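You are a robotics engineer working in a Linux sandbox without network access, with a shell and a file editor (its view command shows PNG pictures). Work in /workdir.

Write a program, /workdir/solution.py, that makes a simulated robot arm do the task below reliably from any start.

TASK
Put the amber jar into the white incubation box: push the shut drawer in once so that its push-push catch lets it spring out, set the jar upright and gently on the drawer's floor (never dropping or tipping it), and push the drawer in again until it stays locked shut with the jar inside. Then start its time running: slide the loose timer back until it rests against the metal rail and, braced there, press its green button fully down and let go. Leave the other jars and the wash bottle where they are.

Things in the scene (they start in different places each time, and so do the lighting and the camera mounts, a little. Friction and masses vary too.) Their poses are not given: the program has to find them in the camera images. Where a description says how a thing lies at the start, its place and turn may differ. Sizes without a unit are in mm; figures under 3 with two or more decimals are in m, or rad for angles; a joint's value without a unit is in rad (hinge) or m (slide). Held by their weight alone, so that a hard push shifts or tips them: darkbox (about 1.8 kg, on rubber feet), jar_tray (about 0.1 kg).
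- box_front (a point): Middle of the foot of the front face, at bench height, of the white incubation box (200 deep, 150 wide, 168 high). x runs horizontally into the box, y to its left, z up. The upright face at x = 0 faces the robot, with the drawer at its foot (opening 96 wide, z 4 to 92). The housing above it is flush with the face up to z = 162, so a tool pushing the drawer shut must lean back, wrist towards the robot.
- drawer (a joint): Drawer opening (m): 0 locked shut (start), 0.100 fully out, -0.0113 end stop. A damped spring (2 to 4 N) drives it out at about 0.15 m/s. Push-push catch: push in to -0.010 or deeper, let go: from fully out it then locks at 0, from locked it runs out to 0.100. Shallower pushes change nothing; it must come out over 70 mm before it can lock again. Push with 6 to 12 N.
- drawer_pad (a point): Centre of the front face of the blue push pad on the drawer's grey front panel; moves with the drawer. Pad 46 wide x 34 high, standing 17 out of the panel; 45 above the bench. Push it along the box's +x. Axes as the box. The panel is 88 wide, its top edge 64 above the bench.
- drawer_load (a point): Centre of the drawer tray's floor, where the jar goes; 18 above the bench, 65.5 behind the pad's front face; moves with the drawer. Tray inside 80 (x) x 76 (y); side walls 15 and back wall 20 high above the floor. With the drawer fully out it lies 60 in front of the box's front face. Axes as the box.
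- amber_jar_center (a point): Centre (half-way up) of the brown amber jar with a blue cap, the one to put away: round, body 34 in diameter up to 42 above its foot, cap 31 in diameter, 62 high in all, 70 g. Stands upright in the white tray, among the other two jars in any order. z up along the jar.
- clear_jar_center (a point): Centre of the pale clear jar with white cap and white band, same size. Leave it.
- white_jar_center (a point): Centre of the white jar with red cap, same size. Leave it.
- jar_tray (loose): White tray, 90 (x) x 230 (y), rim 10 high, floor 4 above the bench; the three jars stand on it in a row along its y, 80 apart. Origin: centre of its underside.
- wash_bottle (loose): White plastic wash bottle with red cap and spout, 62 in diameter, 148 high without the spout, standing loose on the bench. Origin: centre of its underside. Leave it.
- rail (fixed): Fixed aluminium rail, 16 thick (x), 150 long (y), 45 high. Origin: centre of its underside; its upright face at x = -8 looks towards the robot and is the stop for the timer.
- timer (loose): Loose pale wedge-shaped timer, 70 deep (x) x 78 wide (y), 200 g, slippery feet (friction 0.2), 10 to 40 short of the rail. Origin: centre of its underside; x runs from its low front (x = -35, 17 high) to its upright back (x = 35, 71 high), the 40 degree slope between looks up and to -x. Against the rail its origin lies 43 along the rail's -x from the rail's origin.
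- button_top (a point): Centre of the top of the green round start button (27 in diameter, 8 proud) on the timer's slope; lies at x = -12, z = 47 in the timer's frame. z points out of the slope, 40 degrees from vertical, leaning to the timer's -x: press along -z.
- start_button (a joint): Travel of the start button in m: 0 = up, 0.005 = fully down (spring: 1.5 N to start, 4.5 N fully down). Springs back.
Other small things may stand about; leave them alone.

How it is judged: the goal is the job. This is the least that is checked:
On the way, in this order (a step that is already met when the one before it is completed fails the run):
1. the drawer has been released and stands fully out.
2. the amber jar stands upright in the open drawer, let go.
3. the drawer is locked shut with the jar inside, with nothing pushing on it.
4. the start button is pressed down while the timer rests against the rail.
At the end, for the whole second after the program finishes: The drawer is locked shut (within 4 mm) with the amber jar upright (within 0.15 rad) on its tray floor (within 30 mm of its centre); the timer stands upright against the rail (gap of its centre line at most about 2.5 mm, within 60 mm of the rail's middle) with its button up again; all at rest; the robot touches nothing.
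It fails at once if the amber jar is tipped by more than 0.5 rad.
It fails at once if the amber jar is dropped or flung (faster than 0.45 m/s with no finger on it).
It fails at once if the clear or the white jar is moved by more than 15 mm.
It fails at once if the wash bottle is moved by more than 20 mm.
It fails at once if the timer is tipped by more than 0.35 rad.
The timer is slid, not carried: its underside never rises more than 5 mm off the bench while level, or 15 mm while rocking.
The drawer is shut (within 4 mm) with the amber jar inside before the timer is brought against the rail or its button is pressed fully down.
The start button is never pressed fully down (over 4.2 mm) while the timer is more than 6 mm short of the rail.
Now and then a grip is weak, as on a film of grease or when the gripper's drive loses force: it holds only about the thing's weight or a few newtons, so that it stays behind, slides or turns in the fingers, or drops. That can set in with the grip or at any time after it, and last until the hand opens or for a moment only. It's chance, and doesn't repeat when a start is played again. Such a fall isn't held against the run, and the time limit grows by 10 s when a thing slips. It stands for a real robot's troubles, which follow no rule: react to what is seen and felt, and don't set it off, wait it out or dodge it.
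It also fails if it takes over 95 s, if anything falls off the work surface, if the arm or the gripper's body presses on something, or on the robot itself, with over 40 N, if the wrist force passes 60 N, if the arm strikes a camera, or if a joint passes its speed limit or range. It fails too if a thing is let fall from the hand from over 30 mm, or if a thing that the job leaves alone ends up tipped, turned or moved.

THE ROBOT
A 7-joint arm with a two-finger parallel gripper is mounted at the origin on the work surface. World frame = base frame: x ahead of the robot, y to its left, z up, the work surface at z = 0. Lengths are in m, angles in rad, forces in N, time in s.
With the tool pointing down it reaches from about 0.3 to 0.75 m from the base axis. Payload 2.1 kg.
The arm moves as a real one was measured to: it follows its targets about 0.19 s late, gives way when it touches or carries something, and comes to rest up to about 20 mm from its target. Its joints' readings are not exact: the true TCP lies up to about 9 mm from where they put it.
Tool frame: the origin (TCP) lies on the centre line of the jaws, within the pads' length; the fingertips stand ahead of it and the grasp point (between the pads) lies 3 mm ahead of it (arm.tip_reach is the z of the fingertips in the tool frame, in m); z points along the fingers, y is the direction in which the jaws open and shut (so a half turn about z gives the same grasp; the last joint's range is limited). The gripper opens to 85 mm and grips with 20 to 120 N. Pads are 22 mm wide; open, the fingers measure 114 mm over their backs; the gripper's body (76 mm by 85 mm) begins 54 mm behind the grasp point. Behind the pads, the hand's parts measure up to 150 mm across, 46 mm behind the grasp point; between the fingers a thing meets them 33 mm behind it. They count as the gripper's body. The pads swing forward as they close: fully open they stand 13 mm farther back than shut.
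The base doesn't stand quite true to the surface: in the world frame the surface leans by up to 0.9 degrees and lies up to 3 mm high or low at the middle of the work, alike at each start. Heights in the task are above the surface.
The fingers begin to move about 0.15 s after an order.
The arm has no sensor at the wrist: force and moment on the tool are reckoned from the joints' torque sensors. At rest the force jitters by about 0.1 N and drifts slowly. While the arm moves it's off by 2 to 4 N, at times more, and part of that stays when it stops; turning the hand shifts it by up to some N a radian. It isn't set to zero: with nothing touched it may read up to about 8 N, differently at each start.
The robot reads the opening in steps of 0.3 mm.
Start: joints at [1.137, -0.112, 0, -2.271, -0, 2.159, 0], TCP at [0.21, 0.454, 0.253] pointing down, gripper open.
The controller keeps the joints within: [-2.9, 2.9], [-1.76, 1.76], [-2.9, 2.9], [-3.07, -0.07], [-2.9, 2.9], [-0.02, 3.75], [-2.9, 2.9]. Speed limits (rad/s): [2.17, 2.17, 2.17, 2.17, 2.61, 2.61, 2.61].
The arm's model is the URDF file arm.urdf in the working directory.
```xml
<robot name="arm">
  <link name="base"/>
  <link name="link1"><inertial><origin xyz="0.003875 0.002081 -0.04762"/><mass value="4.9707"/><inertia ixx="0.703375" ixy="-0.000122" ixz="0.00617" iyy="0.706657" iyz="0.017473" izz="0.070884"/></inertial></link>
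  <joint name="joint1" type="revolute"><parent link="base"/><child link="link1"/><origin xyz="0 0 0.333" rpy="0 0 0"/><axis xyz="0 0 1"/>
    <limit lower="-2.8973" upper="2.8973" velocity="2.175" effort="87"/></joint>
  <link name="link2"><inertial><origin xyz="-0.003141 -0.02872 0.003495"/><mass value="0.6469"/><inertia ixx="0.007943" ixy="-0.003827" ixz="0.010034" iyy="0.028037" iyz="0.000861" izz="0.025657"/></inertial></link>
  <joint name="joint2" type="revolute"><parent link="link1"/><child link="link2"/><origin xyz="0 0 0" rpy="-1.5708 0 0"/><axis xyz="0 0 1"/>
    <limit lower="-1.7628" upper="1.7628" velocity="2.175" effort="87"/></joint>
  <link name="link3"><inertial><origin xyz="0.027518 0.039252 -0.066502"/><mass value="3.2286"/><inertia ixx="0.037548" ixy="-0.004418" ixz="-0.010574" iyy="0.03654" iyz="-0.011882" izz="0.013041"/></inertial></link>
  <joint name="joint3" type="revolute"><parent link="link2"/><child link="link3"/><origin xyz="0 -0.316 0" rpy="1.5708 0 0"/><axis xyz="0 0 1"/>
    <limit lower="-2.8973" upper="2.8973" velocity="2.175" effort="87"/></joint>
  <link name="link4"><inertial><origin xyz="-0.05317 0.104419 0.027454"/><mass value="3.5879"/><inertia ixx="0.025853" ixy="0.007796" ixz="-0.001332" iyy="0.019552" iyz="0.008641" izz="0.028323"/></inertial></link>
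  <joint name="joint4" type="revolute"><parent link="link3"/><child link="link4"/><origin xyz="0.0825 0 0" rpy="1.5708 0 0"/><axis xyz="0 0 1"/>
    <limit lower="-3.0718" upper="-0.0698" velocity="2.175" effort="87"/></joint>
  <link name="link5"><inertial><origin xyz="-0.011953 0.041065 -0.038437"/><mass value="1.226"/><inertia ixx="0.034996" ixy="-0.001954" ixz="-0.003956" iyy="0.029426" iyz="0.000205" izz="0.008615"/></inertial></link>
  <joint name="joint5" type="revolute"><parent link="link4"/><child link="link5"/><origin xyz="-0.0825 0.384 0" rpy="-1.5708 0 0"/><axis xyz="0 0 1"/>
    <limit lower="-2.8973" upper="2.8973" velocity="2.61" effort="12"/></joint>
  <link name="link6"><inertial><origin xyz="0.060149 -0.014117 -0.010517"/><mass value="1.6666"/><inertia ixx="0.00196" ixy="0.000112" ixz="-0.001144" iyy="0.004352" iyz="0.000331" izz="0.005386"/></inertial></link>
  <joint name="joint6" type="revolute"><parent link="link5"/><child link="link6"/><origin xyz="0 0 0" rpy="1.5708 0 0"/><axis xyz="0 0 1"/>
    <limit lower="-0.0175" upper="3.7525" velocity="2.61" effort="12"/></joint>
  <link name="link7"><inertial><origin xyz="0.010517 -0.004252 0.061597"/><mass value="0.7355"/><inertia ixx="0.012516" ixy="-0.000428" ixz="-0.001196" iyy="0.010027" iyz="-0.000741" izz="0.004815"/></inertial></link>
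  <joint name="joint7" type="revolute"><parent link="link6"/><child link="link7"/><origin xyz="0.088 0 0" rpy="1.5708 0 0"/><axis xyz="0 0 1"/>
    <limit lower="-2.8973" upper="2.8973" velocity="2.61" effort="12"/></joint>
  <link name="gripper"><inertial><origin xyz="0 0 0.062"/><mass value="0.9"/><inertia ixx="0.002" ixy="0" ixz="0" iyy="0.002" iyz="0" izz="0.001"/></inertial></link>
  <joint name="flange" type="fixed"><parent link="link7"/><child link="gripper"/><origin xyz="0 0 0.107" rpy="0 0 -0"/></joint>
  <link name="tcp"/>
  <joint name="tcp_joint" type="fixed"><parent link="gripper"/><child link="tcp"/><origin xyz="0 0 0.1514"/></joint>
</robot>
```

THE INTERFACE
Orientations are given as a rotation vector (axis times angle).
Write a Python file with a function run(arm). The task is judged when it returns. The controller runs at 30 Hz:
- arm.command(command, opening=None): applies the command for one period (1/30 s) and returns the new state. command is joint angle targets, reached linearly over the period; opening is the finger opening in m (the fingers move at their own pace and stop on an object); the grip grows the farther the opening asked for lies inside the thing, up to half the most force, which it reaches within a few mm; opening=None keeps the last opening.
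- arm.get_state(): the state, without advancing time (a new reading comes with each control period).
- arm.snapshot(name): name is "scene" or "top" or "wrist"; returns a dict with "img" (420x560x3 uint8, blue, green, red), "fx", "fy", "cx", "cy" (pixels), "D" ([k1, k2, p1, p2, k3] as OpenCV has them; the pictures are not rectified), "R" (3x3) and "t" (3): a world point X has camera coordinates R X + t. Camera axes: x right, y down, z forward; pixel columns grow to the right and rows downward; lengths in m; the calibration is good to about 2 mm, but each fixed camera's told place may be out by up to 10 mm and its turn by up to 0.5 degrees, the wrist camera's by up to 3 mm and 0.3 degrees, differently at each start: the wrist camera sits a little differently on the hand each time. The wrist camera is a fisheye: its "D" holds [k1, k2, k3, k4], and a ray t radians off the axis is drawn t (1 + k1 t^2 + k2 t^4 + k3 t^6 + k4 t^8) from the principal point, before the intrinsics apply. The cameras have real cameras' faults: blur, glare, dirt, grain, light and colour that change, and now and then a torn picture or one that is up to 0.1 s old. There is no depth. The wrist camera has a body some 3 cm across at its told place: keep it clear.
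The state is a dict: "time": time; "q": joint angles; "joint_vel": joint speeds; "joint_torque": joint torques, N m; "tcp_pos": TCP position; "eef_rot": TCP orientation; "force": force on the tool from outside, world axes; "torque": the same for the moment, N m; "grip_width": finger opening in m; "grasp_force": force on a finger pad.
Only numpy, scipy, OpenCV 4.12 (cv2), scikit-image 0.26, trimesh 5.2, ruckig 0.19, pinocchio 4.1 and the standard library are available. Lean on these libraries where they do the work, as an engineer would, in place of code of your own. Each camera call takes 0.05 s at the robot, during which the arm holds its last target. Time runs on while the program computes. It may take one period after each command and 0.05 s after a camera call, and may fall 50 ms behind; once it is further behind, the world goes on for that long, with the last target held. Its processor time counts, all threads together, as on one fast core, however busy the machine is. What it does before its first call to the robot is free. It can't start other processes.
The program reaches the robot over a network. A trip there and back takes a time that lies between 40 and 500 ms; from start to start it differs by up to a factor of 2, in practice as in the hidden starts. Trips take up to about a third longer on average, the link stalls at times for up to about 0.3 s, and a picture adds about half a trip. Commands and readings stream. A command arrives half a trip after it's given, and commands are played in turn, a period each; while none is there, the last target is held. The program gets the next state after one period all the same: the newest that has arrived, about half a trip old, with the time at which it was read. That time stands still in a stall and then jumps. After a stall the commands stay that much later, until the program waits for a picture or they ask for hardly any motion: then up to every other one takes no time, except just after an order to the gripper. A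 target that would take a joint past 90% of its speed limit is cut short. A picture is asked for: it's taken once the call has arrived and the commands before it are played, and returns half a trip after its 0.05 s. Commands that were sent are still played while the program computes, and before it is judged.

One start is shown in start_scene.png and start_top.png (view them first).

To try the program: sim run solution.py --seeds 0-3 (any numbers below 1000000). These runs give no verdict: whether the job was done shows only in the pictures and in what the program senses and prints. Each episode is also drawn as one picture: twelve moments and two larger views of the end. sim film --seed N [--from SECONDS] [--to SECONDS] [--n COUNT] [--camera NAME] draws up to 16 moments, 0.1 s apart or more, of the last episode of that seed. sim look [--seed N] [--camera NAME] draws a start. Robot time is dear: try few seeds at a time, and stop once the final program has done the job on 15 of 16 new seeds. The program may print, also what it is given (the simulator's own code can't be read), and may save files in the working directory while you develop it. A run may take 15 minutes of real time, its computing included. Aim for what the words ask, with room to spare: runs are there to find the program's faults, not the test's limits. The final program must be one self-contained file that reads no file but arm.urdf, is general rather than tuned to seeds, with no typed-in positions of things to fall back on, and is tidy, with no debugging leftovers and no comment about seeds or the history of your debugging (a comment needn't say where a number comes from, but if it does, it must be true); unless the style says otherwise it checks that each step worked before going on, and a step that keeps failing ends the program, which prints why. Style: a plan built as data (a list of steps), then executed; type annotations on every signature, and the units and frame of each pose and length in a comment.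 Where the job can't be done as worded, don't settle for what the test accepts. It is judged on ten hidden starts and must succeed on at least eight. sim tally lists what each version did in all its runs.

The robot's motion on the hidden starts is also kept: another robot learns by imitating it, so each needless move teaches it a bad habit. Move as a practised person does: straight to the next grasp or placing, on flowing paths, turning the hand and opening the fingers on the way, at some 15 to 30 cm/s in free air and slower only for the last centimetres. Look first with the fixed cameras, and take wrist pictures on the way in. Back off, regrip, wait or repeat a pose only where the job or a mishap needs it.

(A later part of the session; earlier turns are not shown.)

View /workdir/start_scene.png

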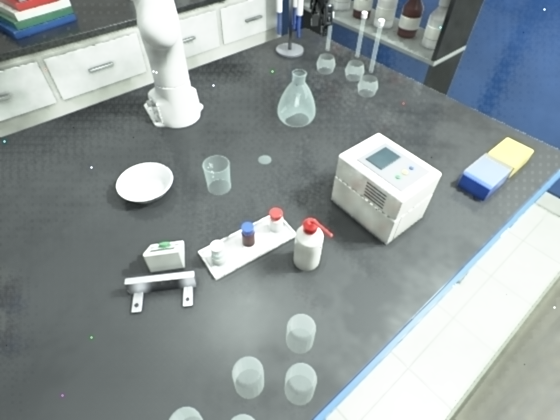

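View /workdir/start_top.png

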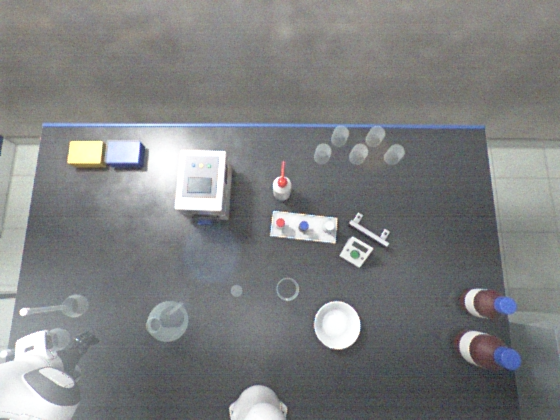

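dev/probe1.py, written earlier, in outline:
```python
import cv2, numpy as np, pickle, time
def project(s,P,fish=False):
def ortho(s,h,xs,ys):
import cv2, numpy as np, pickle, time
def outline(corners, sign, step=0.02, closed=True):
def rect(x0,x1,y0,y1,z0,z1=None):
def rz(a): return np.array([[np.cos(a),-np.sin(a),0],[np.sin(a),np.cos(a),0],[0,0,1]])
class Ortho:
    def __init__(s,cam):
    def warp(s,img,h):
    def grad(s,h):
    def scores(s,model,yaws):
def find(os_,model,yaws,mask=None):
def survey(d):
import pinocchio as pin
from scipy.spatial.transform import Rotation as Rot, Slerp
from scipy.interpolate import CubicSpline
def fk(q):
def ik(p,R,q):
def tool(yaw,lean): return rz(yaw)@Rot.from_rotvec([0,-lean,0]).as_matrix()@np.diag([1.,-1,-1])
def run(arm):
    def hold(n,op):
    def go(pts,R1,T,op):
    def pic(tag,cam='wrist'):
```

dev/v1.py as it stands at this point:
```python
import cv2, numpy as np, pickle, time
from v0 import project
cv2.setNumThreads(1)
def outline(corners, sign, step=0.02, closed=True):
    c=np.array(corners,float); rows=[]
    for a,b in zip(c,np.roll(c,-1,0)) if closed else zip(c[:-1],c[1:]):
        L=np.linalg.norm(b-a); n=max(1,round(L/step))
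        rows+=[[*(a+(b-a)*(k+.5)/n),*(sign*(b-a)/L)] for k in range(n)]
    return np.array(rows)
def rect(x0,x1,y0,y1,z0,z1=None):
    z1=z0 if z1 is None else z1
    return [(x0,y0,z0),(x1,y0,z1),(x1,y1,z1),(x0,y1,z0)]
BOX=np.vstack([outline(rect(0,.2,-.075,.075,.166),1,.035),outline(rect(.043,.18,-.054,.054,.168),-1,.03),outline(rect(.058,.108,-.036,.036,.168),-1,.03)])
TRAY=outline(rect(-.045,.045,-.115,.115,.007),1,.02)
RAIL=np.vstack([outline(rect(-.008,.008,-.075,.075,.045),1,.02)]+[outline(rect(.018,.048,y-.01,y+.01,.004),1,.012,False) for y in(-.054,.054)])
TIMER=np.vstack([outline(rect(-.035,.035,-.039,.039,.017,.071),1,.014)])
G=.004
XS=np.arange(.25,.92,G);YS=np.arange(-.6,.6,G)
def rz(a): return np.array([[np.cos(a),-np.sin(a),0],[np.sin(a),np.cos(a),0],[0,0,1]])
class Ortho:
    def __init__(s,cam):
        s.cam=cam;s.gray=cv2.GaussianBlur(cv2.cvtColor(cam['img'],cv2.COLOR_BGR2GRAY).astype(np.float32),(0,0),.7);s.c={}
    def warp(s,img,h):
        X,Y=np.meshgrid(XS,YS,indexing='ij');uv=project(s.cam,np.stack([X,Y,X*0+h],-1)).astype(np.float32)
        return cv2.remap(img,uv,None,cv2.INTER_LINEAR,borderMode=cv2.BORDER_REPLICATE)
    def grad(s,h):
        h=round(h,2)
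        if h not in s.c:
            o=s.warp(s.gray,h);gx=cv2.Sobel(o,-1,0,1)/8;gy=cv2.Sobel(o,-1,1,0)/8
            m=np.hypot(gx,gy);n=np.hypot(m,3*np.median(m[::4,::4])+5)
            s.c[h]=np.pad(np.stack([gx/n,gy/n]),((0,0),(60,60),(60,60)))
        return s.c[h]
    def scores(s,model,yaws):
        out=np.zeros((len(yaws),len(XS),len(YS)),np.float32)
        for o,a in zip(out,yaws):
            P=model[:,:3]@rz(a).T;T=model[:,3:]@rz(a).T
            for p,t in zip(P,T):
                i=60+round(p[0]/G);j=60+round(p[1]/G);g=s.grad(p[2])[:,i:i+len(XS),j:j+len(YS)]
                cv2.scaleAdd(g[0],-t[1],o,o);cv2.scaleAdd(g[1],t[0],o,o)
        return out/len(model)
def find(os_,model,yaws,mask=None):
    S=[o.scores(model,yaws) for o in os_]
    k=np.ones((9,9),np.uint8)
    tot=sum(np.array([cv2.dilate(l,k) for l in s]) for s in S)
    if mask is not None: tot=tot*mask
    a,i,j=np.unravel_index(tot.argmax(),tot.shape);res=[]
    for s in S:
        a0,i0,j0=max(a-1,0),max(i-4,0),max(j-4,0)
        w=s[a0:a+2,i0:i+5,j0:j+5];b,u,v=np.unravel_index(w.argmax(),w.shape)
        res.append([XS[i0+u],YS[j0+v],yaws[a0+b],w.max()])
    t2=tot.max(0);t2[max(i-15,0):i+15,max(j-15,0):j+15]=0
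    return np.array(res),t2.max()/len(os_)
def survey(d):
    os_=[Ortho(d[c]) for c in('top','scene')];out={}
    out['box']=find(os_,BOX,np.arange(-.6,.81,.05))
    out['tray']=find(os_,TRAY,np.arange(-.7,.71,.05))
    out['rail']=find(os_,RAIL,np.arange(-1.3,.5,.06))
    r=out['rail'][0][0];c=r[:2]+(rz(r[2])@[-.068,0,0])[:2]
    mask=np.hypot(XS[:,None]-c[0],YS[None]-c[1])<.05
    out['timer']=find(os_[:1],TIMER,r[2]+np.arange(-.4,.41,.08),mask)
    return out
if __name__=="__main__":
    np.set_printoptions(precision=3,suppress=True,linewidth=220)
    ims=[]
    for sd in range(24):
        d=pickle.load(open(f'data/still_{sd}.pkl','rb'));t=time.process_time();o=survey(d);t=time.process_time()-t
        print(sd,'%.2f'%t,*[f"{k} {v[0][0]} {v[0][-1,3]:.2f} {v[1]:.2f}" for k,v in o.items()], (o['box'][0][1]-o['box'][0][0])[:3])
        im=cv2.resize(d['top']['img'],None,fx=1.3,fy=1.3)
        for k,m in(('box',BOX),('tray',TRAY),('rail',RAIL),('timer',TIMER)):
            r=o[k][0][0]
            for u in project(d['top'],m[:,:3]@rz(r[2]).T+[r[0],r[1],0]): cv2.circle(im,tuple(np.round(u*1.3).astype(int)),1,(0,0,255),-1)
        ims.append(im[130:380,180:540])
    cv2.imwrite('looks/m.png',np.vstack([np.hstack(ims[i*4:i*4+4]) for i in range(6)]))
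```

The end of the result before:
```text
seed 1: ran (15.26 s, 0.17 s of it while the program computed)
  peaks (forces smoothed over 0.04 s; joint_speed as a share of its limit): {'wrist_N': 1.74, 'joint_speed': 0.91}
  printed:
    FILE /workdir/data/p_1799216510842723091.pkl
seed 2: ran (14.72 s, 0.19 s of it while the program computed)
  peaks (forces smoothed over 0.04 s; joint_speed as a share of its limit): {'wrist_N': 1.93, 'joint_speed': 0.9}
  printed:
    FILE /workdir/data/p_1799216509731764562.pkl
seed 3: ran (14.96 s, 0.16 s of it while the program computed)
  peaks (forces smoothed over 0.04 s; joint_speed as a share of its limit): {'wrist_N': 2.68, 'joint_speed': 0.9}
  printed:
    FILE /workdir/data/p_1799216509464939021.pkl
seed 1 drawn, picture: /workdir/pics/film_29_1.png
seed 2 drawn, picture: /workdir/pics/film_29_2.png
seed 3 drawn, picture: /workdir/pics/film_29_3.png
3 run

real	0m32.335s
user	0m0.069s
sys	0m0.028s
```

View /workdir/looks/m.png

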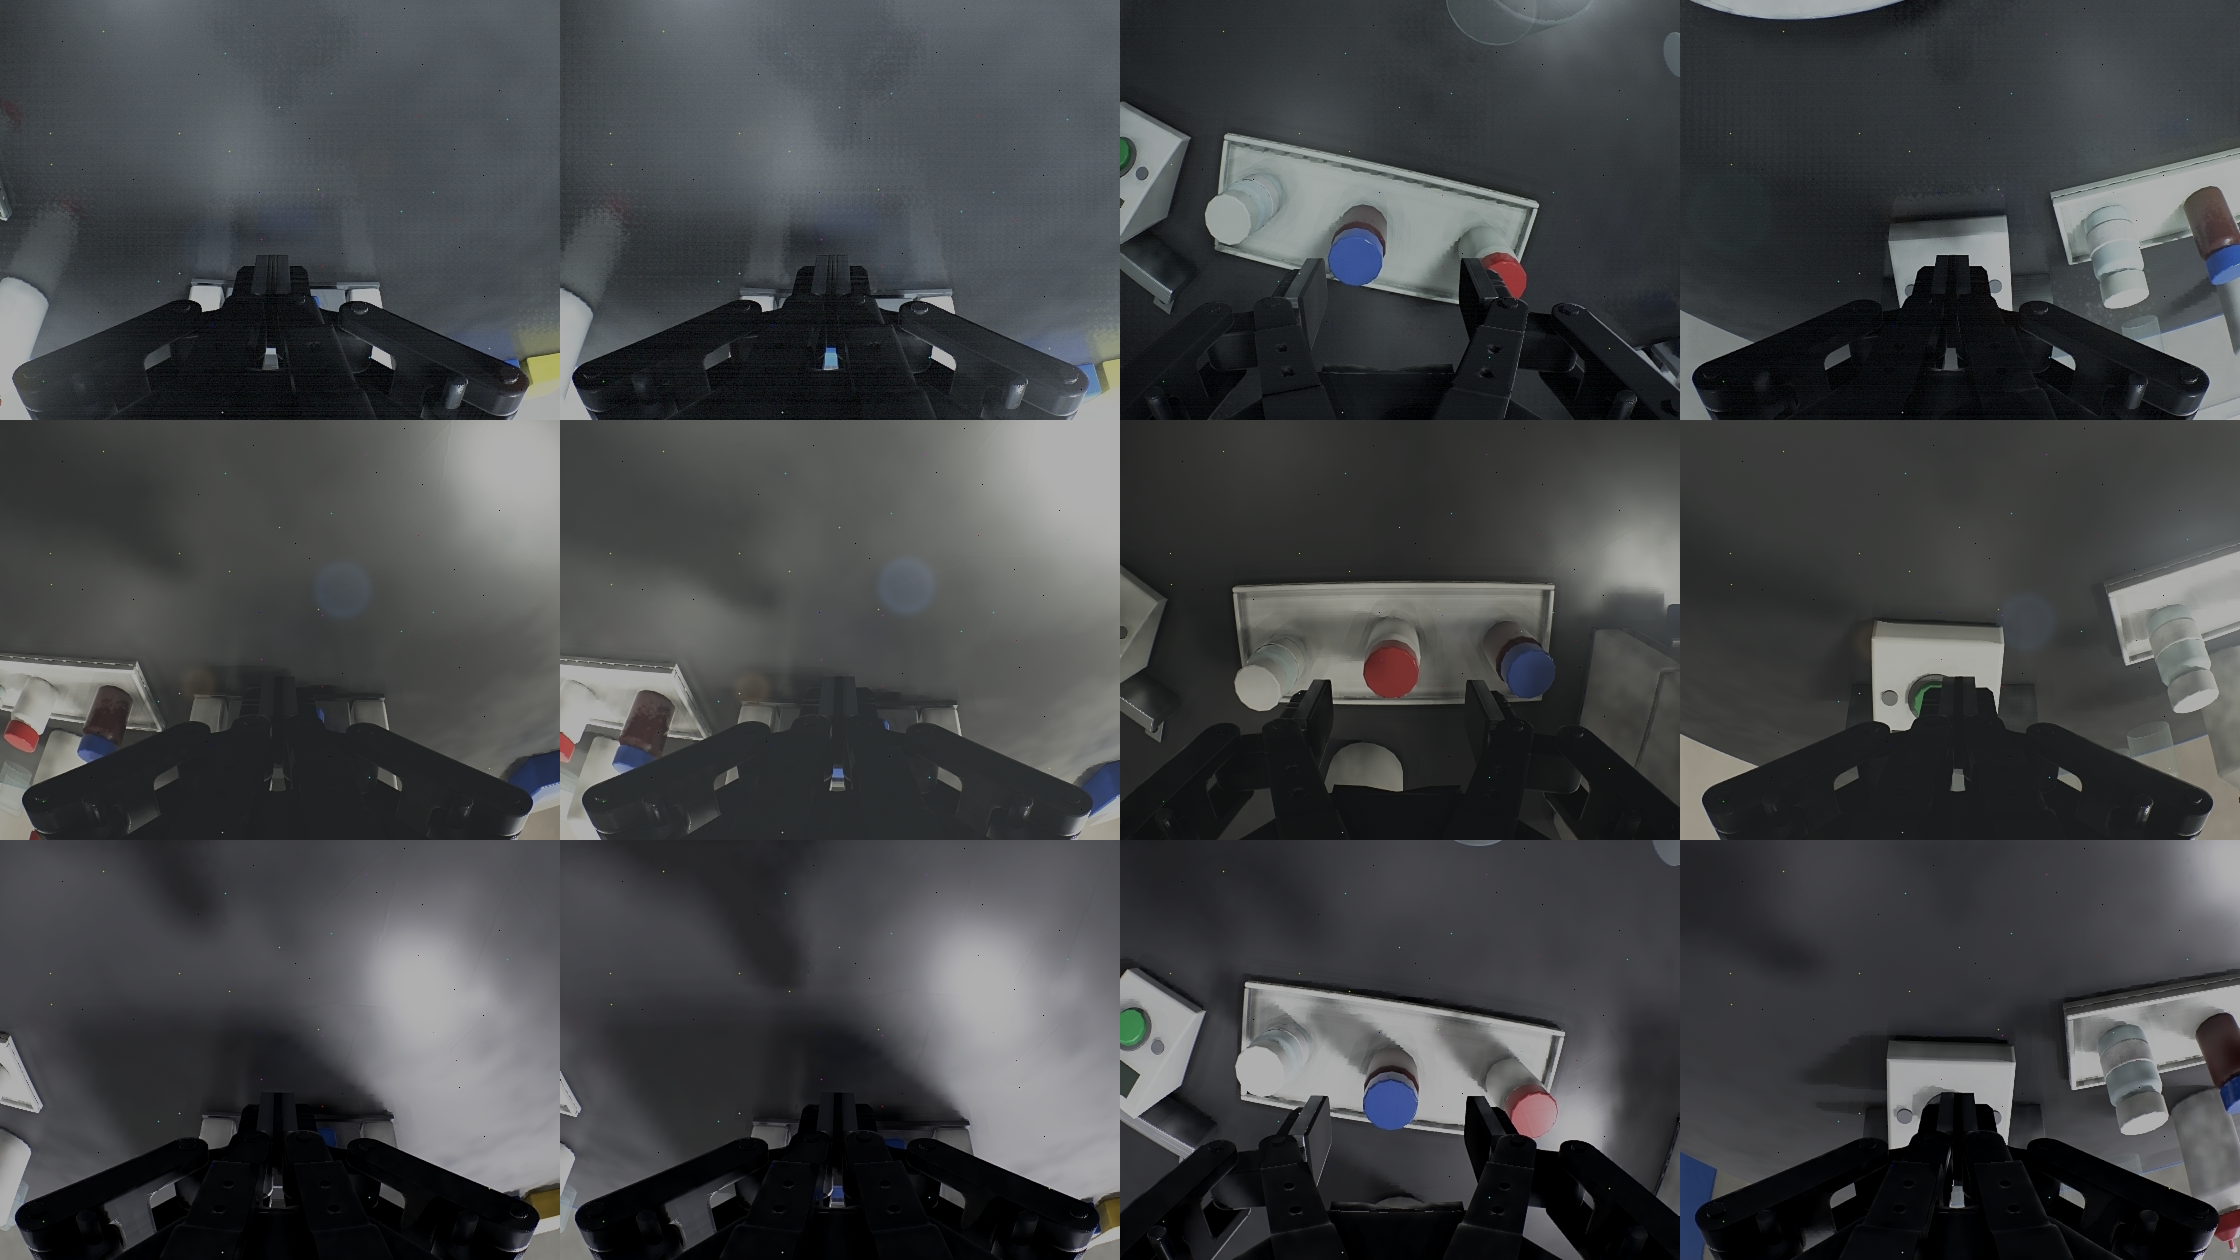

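```bash
cd /workdir; python3 -c "import matplotlib" ; cat > dev/plot.py <<'E'
import cv2,numpy as np
COL=[(0,0,220),(0,150,0),(220,0,0),(0,150,200),(200,0,200),(150,150,0),(0,0,0)]
def plot(panels,fn,W=1700,H=230):
    out=[]
    for name,t,Y in panels:
        im=np.full((H,W,3),255,np.uint8);Y=np.array(Y).reshape(len(t),-1);lo,hi=np.nanmin(Y),np.nanmax(Y)+1e-9;t=np.array(t)
        X=lambda v:70+(v-t[0])/(t[-1]-t[0])*(W-80);Z=lambda v:H-15-(v-lo)/(hi-lo)*(H-30)
        for s in np.arange(np.ceil(t[0]),t[-1]): cv2.line(im,(int(X(s)),0),(int(X(s)),H),(225,)*3);cv2.putText(im,'%d'%s,(int(X(s)),H-2),0,.35,(0,0,0))
        st=10**np.floor(np.log10((hi-lo)/2));st*=5 if (hi-lo)/st>15 else 2 if (hi-lo)/st>8 else 1
        for v in np.arange(np.ceil(lo/st)*st,hi,st): cv2.line(im,(60,int(Z(v))),(W,int(Z(v))),(215,)*3);cv2.putText(im,'%.4g'%round(v,6),(2,int(Z(v))+4),0,.4,(0,0,0))
        for k in range(Y.shape[1]): cv2.polylines(im,[np.int32(np.c_[X(t),Z(Y[:,k])])],False,COL[k%7],1,cv2.LINE_AA)
        cv2.putText(im,name,(80,14),0,.5,(0,0,0));out.append(im)
    cv2.imwrite(fn,np.vstack(out))
E
cat > dev/a1.py <<'E'
from probe1 import *
from plot import plot
d=pickle.load(open('data/move_1.pkl','rb'));L=d['log']
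qc=np.array([l[0] for l in L]);q=np.array([l[1]['q'] for l in L]);ts=np.array([l[1]['time'] for l in L]);t=np.arange(len(L))/30
pc=np.array([fk(x)[0] for x in qc]);p=np.array([l[1]['tcp_pos'] for l in L])
plot([('qc',t,qc),('q-qc',t,np.clip(q-qc,-.04,.04)),('vel',t,[l[1]['joint_vel'] for l in L]),('p-pc',t,np.clip(p-pc,-.03,.03)),('F',t,[l[1]['force'] for l in L]),('ts-t',t,ts-t),('w',t,[l[1]['grip_width'] for l in L])],'looks/m.png')
E
python3 dev/a1.py
```

View /workdir/looks/m.png

View /workdir/pics/film_29_1.png

```text
Traceback (most recent call last):
  File "<string>", line 1, in <module>
    import matplotlib
ModuleNotFoundError: No module named 'matplotlib'
```

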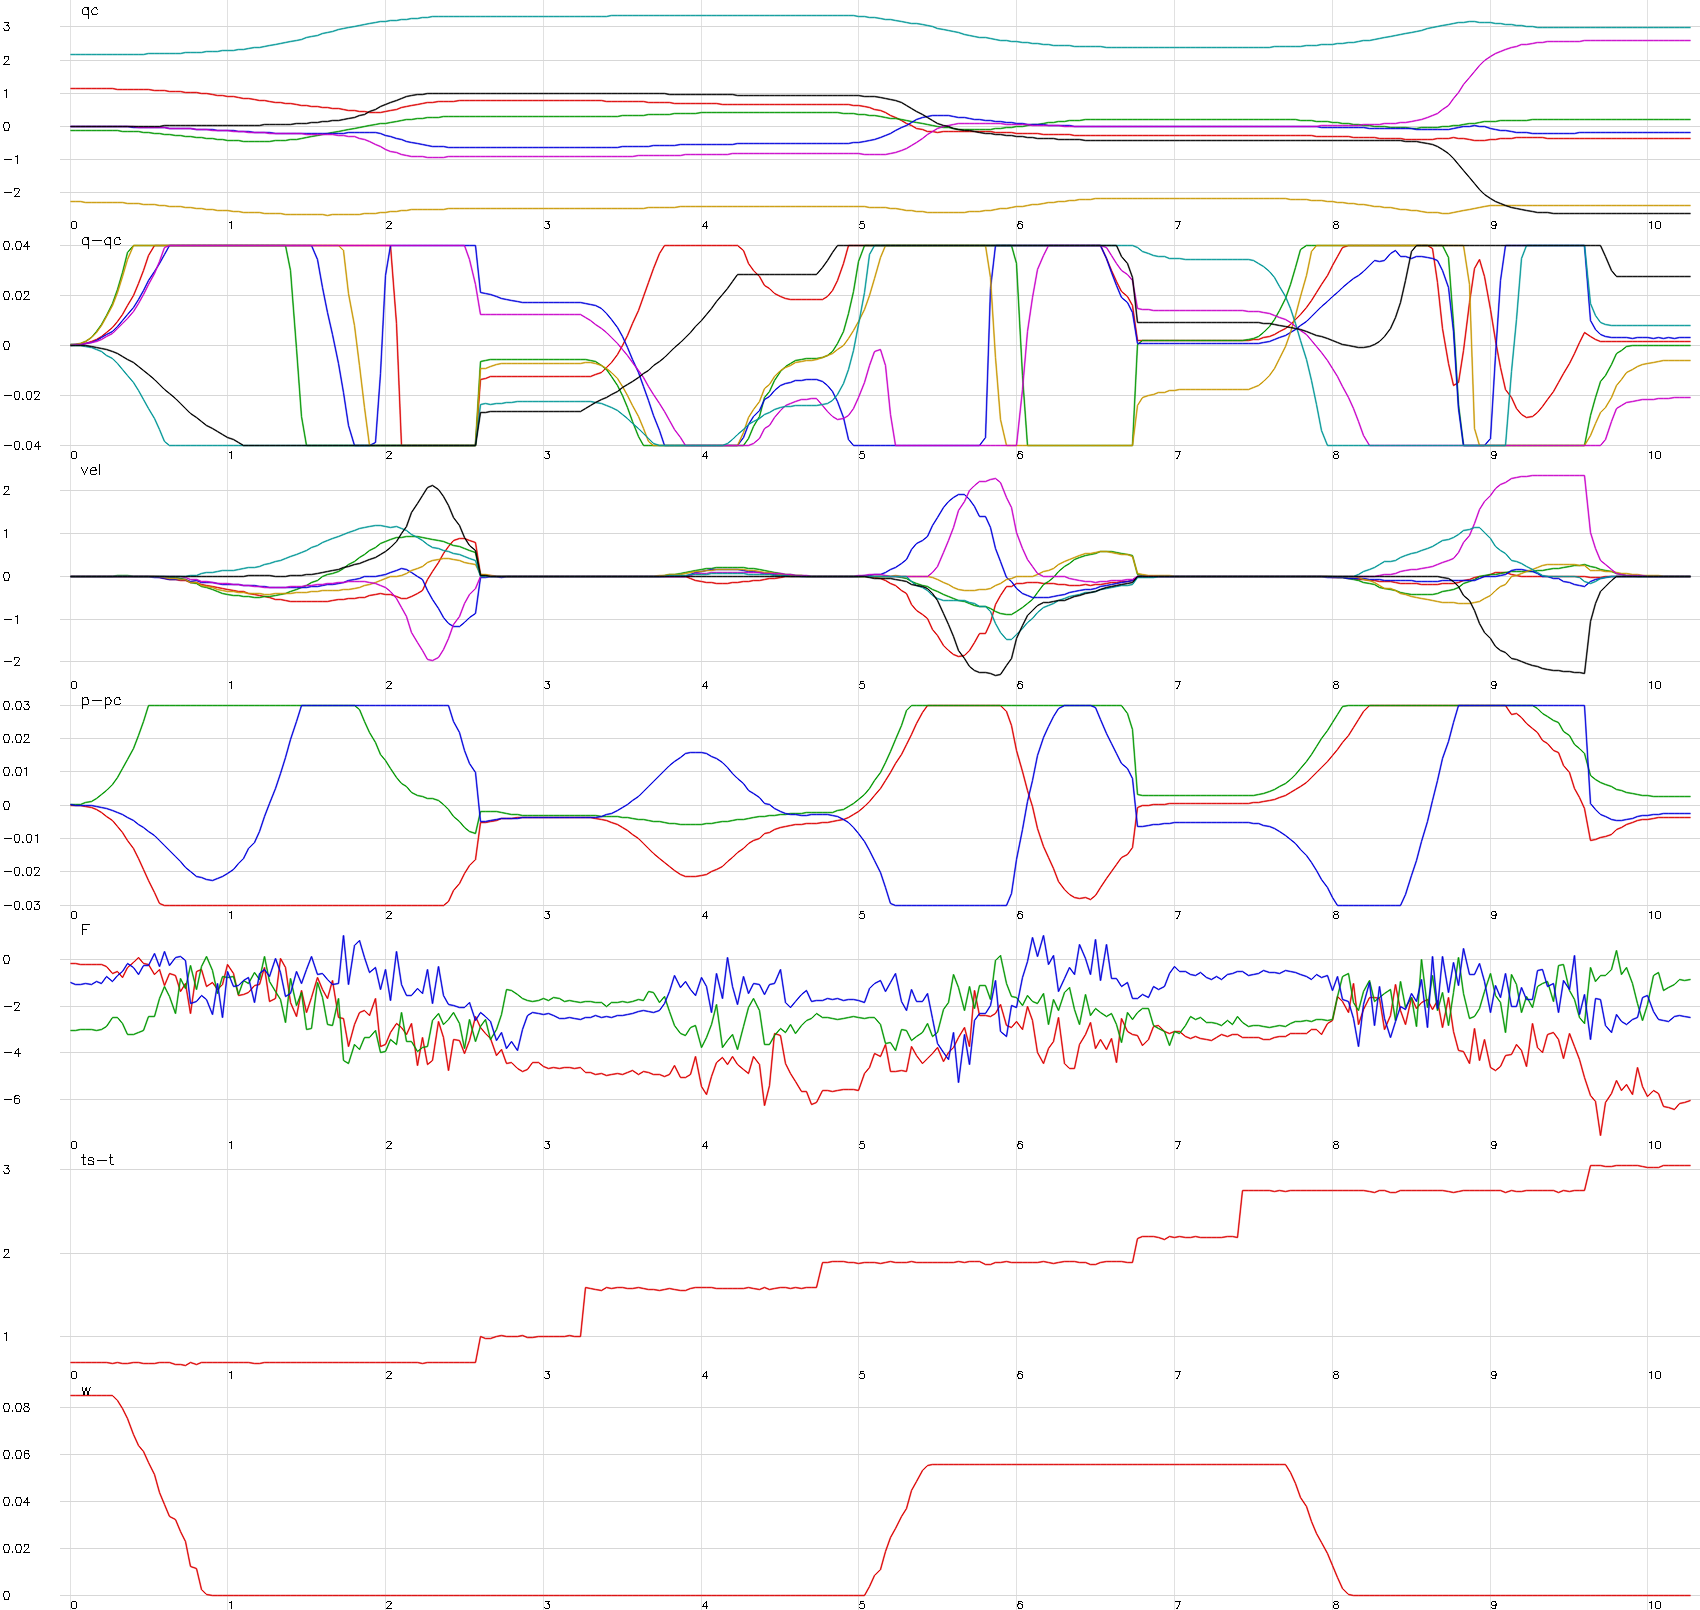

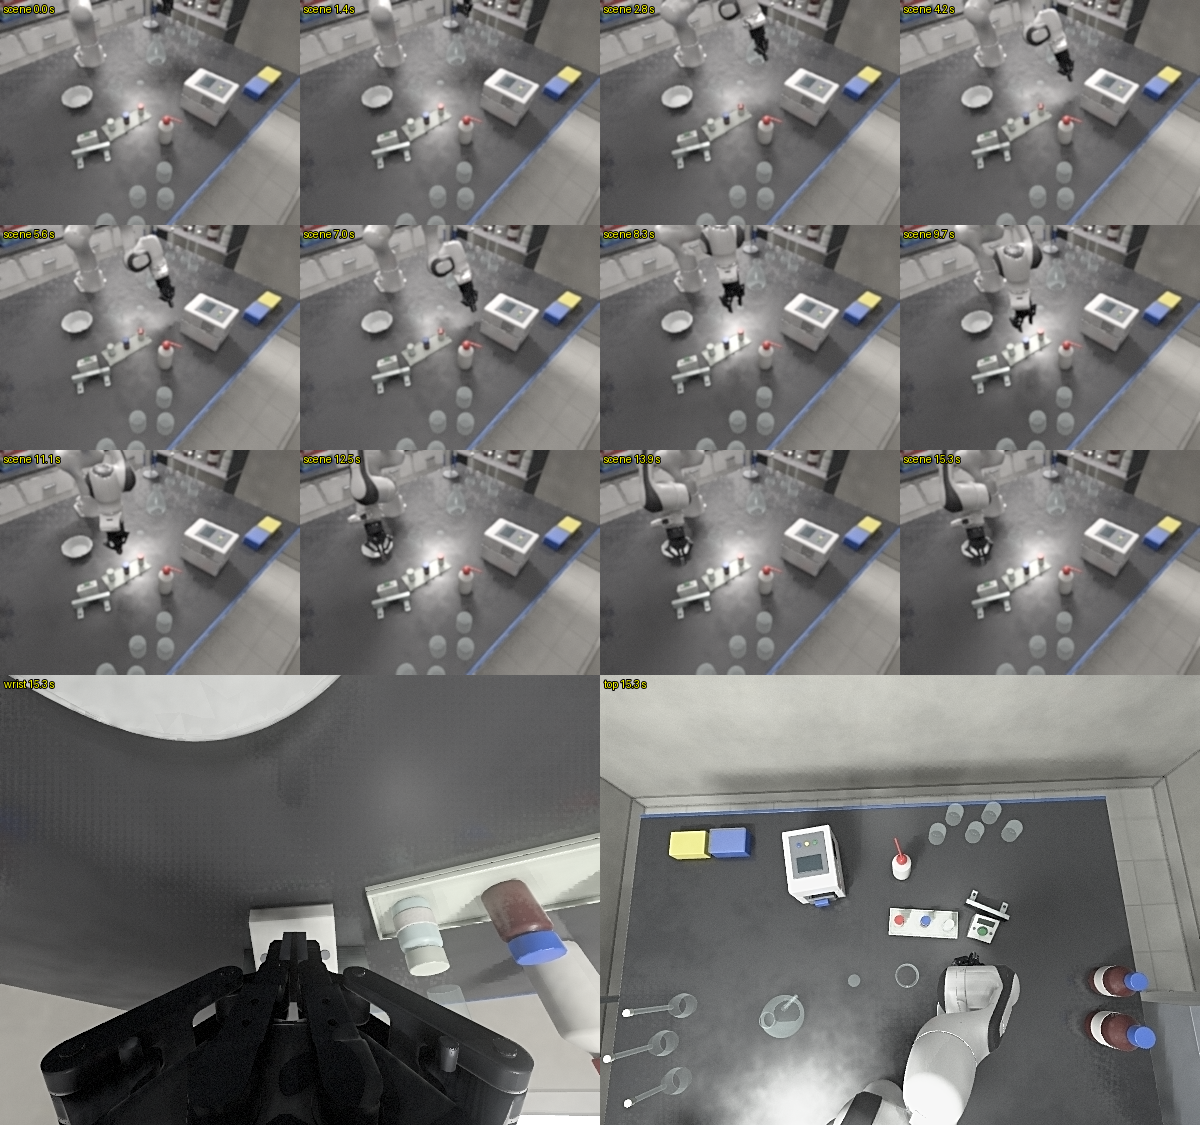

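```bash
cd /workdir; cat > dev/a2.py <<'E'
from probe1 import *
from plot import plot
from scipy.optimize import least_squares
from scipy.signal import savgol_filter
np.set_printoptions(precision=3,suppress=True,linewidth=200)
S=[]
for sd in (1,2,3):
    L=pickle.load(open(f'data/move_{sd}.pkl','rb'))['log']
    qc=np.array([l[0] for l in L]);q=np.array([l[1]['q'] for l in L]);ts=np.array([l[1]['time'] for l in L]);v=np.array([l[1]['joint_vel'] for l in L])
    t=np.arange(len(L))/30;off=ts-t;seg=np.r_[0,np.cumsum(np.diff(off)>.15)];tc=t+np.array([np.median(off[seg==s]) for s in seg])
    a=np.zeros_like(v);a[2:-2]=(v[4:]-v[:-4])/(ts[4:]-ts[:-4]+1e-6)[:,None]
    ok=np.ones(len(L),bool);ok[2:-2]=seg[4:]==seg[:-4];ok&=(t<8.7)&~((t>5.3)&(t<6.3))&(np.abs(ts-tc)<.02)
    J=np.array([pin.computeFrameJacobian(M,Dt,x,M.getFrameId('gripper'),pin.LOCAL_WORLD_ALIGNED) for x in q])
    dyn=np.array([pin.rnea(M,Dt,x,y,z)-pin.computeGeneralizedGravity(M,Dt,x) for x,y,z in zip(q,v,a)])
    S.append((qc,q,ts,v,tc,a,ok,J,dyn))
def tau(p,i):
    qc,q,ts,v,tc,a,ok,J,dyn=S[i]
    e=np.array([np.interp(ts,tc+p[i],qc[:,j]) for j in range(7)]).T-q
    Kq=np.array([40,30,50,25,35,25,10.]);Dq=np.array([4,6,5,5,3,2,1.]);Kx=np.repeat(p[3:5],3);Dx=np.repeat(p[5:7],3)
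    return Kq*e-Dq*v+np.einsum('nij,ni->nj',J,Kx*np.einsum('nij,nj->ni',J,e)-Dx*np.einsum('nij,nj->ni',J,v))-p[7]*dyn
def res(p):
    r=[]
    for i in range(3):
        qc,q,ts,v,tc,a,ok,J,dyn=S[i]
        r.append(((tau(p,i)-p[8:15]*np.sign(v)-p[15:22]*v-p[22]*a-p[23:30]))[ok[:,None]&(np.abs(v)>.02)])
    return np.concatenate(r)
o=least_squares(res,np.r_[.17,.17,.17,750,15,37,2,1,np.ones(7)*.5,np.zeros(15)],loss='soft_l1',f_scale=.2,x_scale='jac');p=o.x
print(p[:8],p[8:15],p[15:22],p[22],p[23:],np.median(np.abs(o.fun)),sep='\n')
t=np.arange(len(S[0][0]))/30
plot([(f'j{j+1}',t,np.c_[np.clip(tau(p,0)[:,j]-p[15+j]*S[0][3][:,j],-3,3),np.clip(tau(p,1)[:,j]-p[15+j]*S[1][3][:,j],-3,3),np.clip(S[0][3][:,j]*10,-1,1)]) for j in range(7)],'looks/m.png')
E
python3 dev/a2.py
```

View /workdir/looks/m.png

```text
[  0.275   0.231   0.26  104.472  11.936   2.034   1.202   0.335]
[0.596 0.715 0.531 0.438 0.663 1.026 0.39 ]
[ 0.067 -0.476 -0.169 -0.813 -0.576 -0.491 -0.22 ]
0.01695700166606945
[-0.073 -0.789  0.202  0.11   0.014 -0.132  0.053]
0.08909560104579406
```

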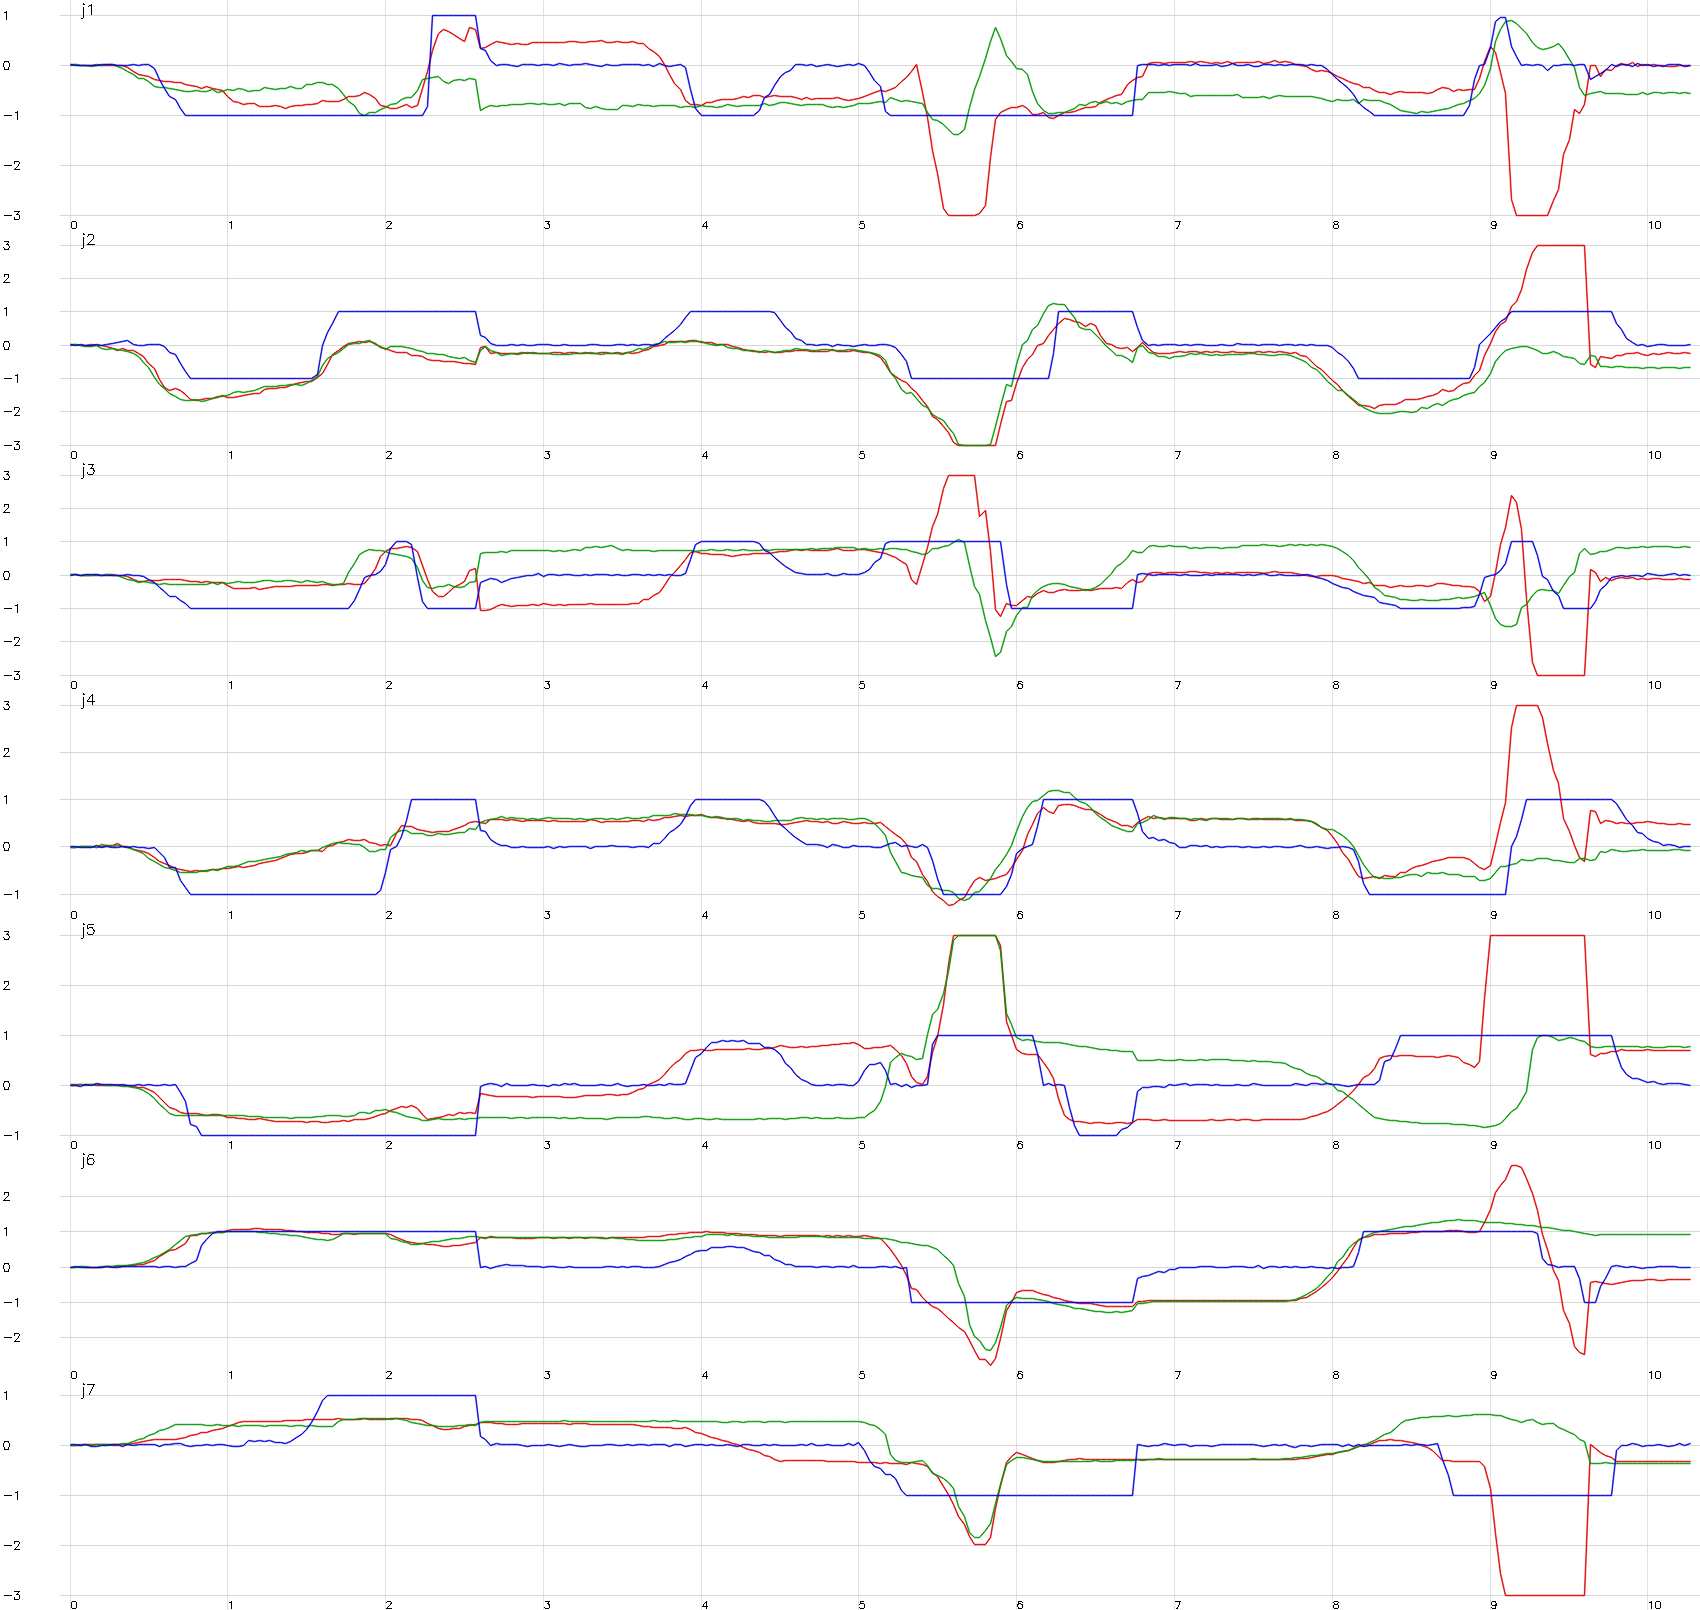

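```bash
cd /workdir; cat > dev/a3.py <<'E'
exec(open('dev/a2.py').read().split('def tau')[0])
Kq=np.array([40,30,50,25,35,25,10.]);Dq=np.array([4,6,5,5,3,2,1.])
def simulate(p,i,N):
    qc,q,ts,v,tc,a,ok,J,dyn=S[i];dt=1/60
    x=q[0].copy();w=np.zeros(7);T=np.arange(ts[0],ts[N]+dt,dt);out=[]
    C=np.array([np.interp(T,tc+p[i],qc[:,j]) for j in range(7)]).T
    Kx=np.repeat(p[3:5],3);Dx=np.repeat(p[5:7],3);f=np.zeros(7);fr=p[8:15];G=M.getFrameId('gripper')
    for c in C:
        Jx=pin.computeFrameJacobian(M,Dt,x,G,pin.LOCAL_WORLD_ALIGNED);K=np.diag(Kq)+Jx.T*Kx@Jx;D=np.diag(Dq*p[7])+Jx.T*Dx@Jx
        Mm=pin.crba(M,Dt,x)+np.eye(7)*.1;cor=pin.nonLinearEffects(M,Dt,x,w)-pin.computeGeneralizedGravity(M,Dt,x)
        A=np.linalg.inv(Mm/dt+D+K*dt);w=A@(Mm@w/dt+K@(c-x)-cor+Jx[2]*p[15]+np.array([0,p[16],0,p[17],0,0,0])-f)
        for it in range(5):
            for j in range(7):
                n=min(max(f[j]+w[j]/A[j,j],-fr[j]),fr[j]);w-=A[:,j]*(n-f[j]);f[j]=n
        x=x+w*dt;out.append(x)
    out=np.array(out);return np.array([np.interp(ts[:N],T,out[:,j]) for j in range(7)]).T
def res(p):
    r=[]
    for i in range(3):
        N=152;e=simulate(p,i,N)-S[i][1][:N];r+=[e.ravel()*.3,np.einsum('nij,nj->ni',S[i][7][:N,:3],e).ravel()]
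    return np.concatenate(r)*1000
o=least_squares(res,np.r_[.2,.17,.2,400,15,37,2,1,.6,.8,.6,.6,.66,1,.4,0,.5,0],loss='soft_l1',f_scale=.5,x_scale='jac',diff_step=None,max_nfev=25);p=o.x
print(p[:8],p[8:15],p[15:],np.median(np.abs(o.fun)),o.fun.std(),sep='\n')
E
time python3 dev/a3.py
```

```text
[  0.247   0.202   0.233 350.514  11.12   30.996   1.244   1.09 ]
[0.943 1.012 0.616 0.738 0.696 0.633 0.511]
[-2.602 -0.013  0.589]
0.2878398006018489
0.7724084470810804

real	0m36.188s
user	0m40.543s
sys	0m0.136s
```

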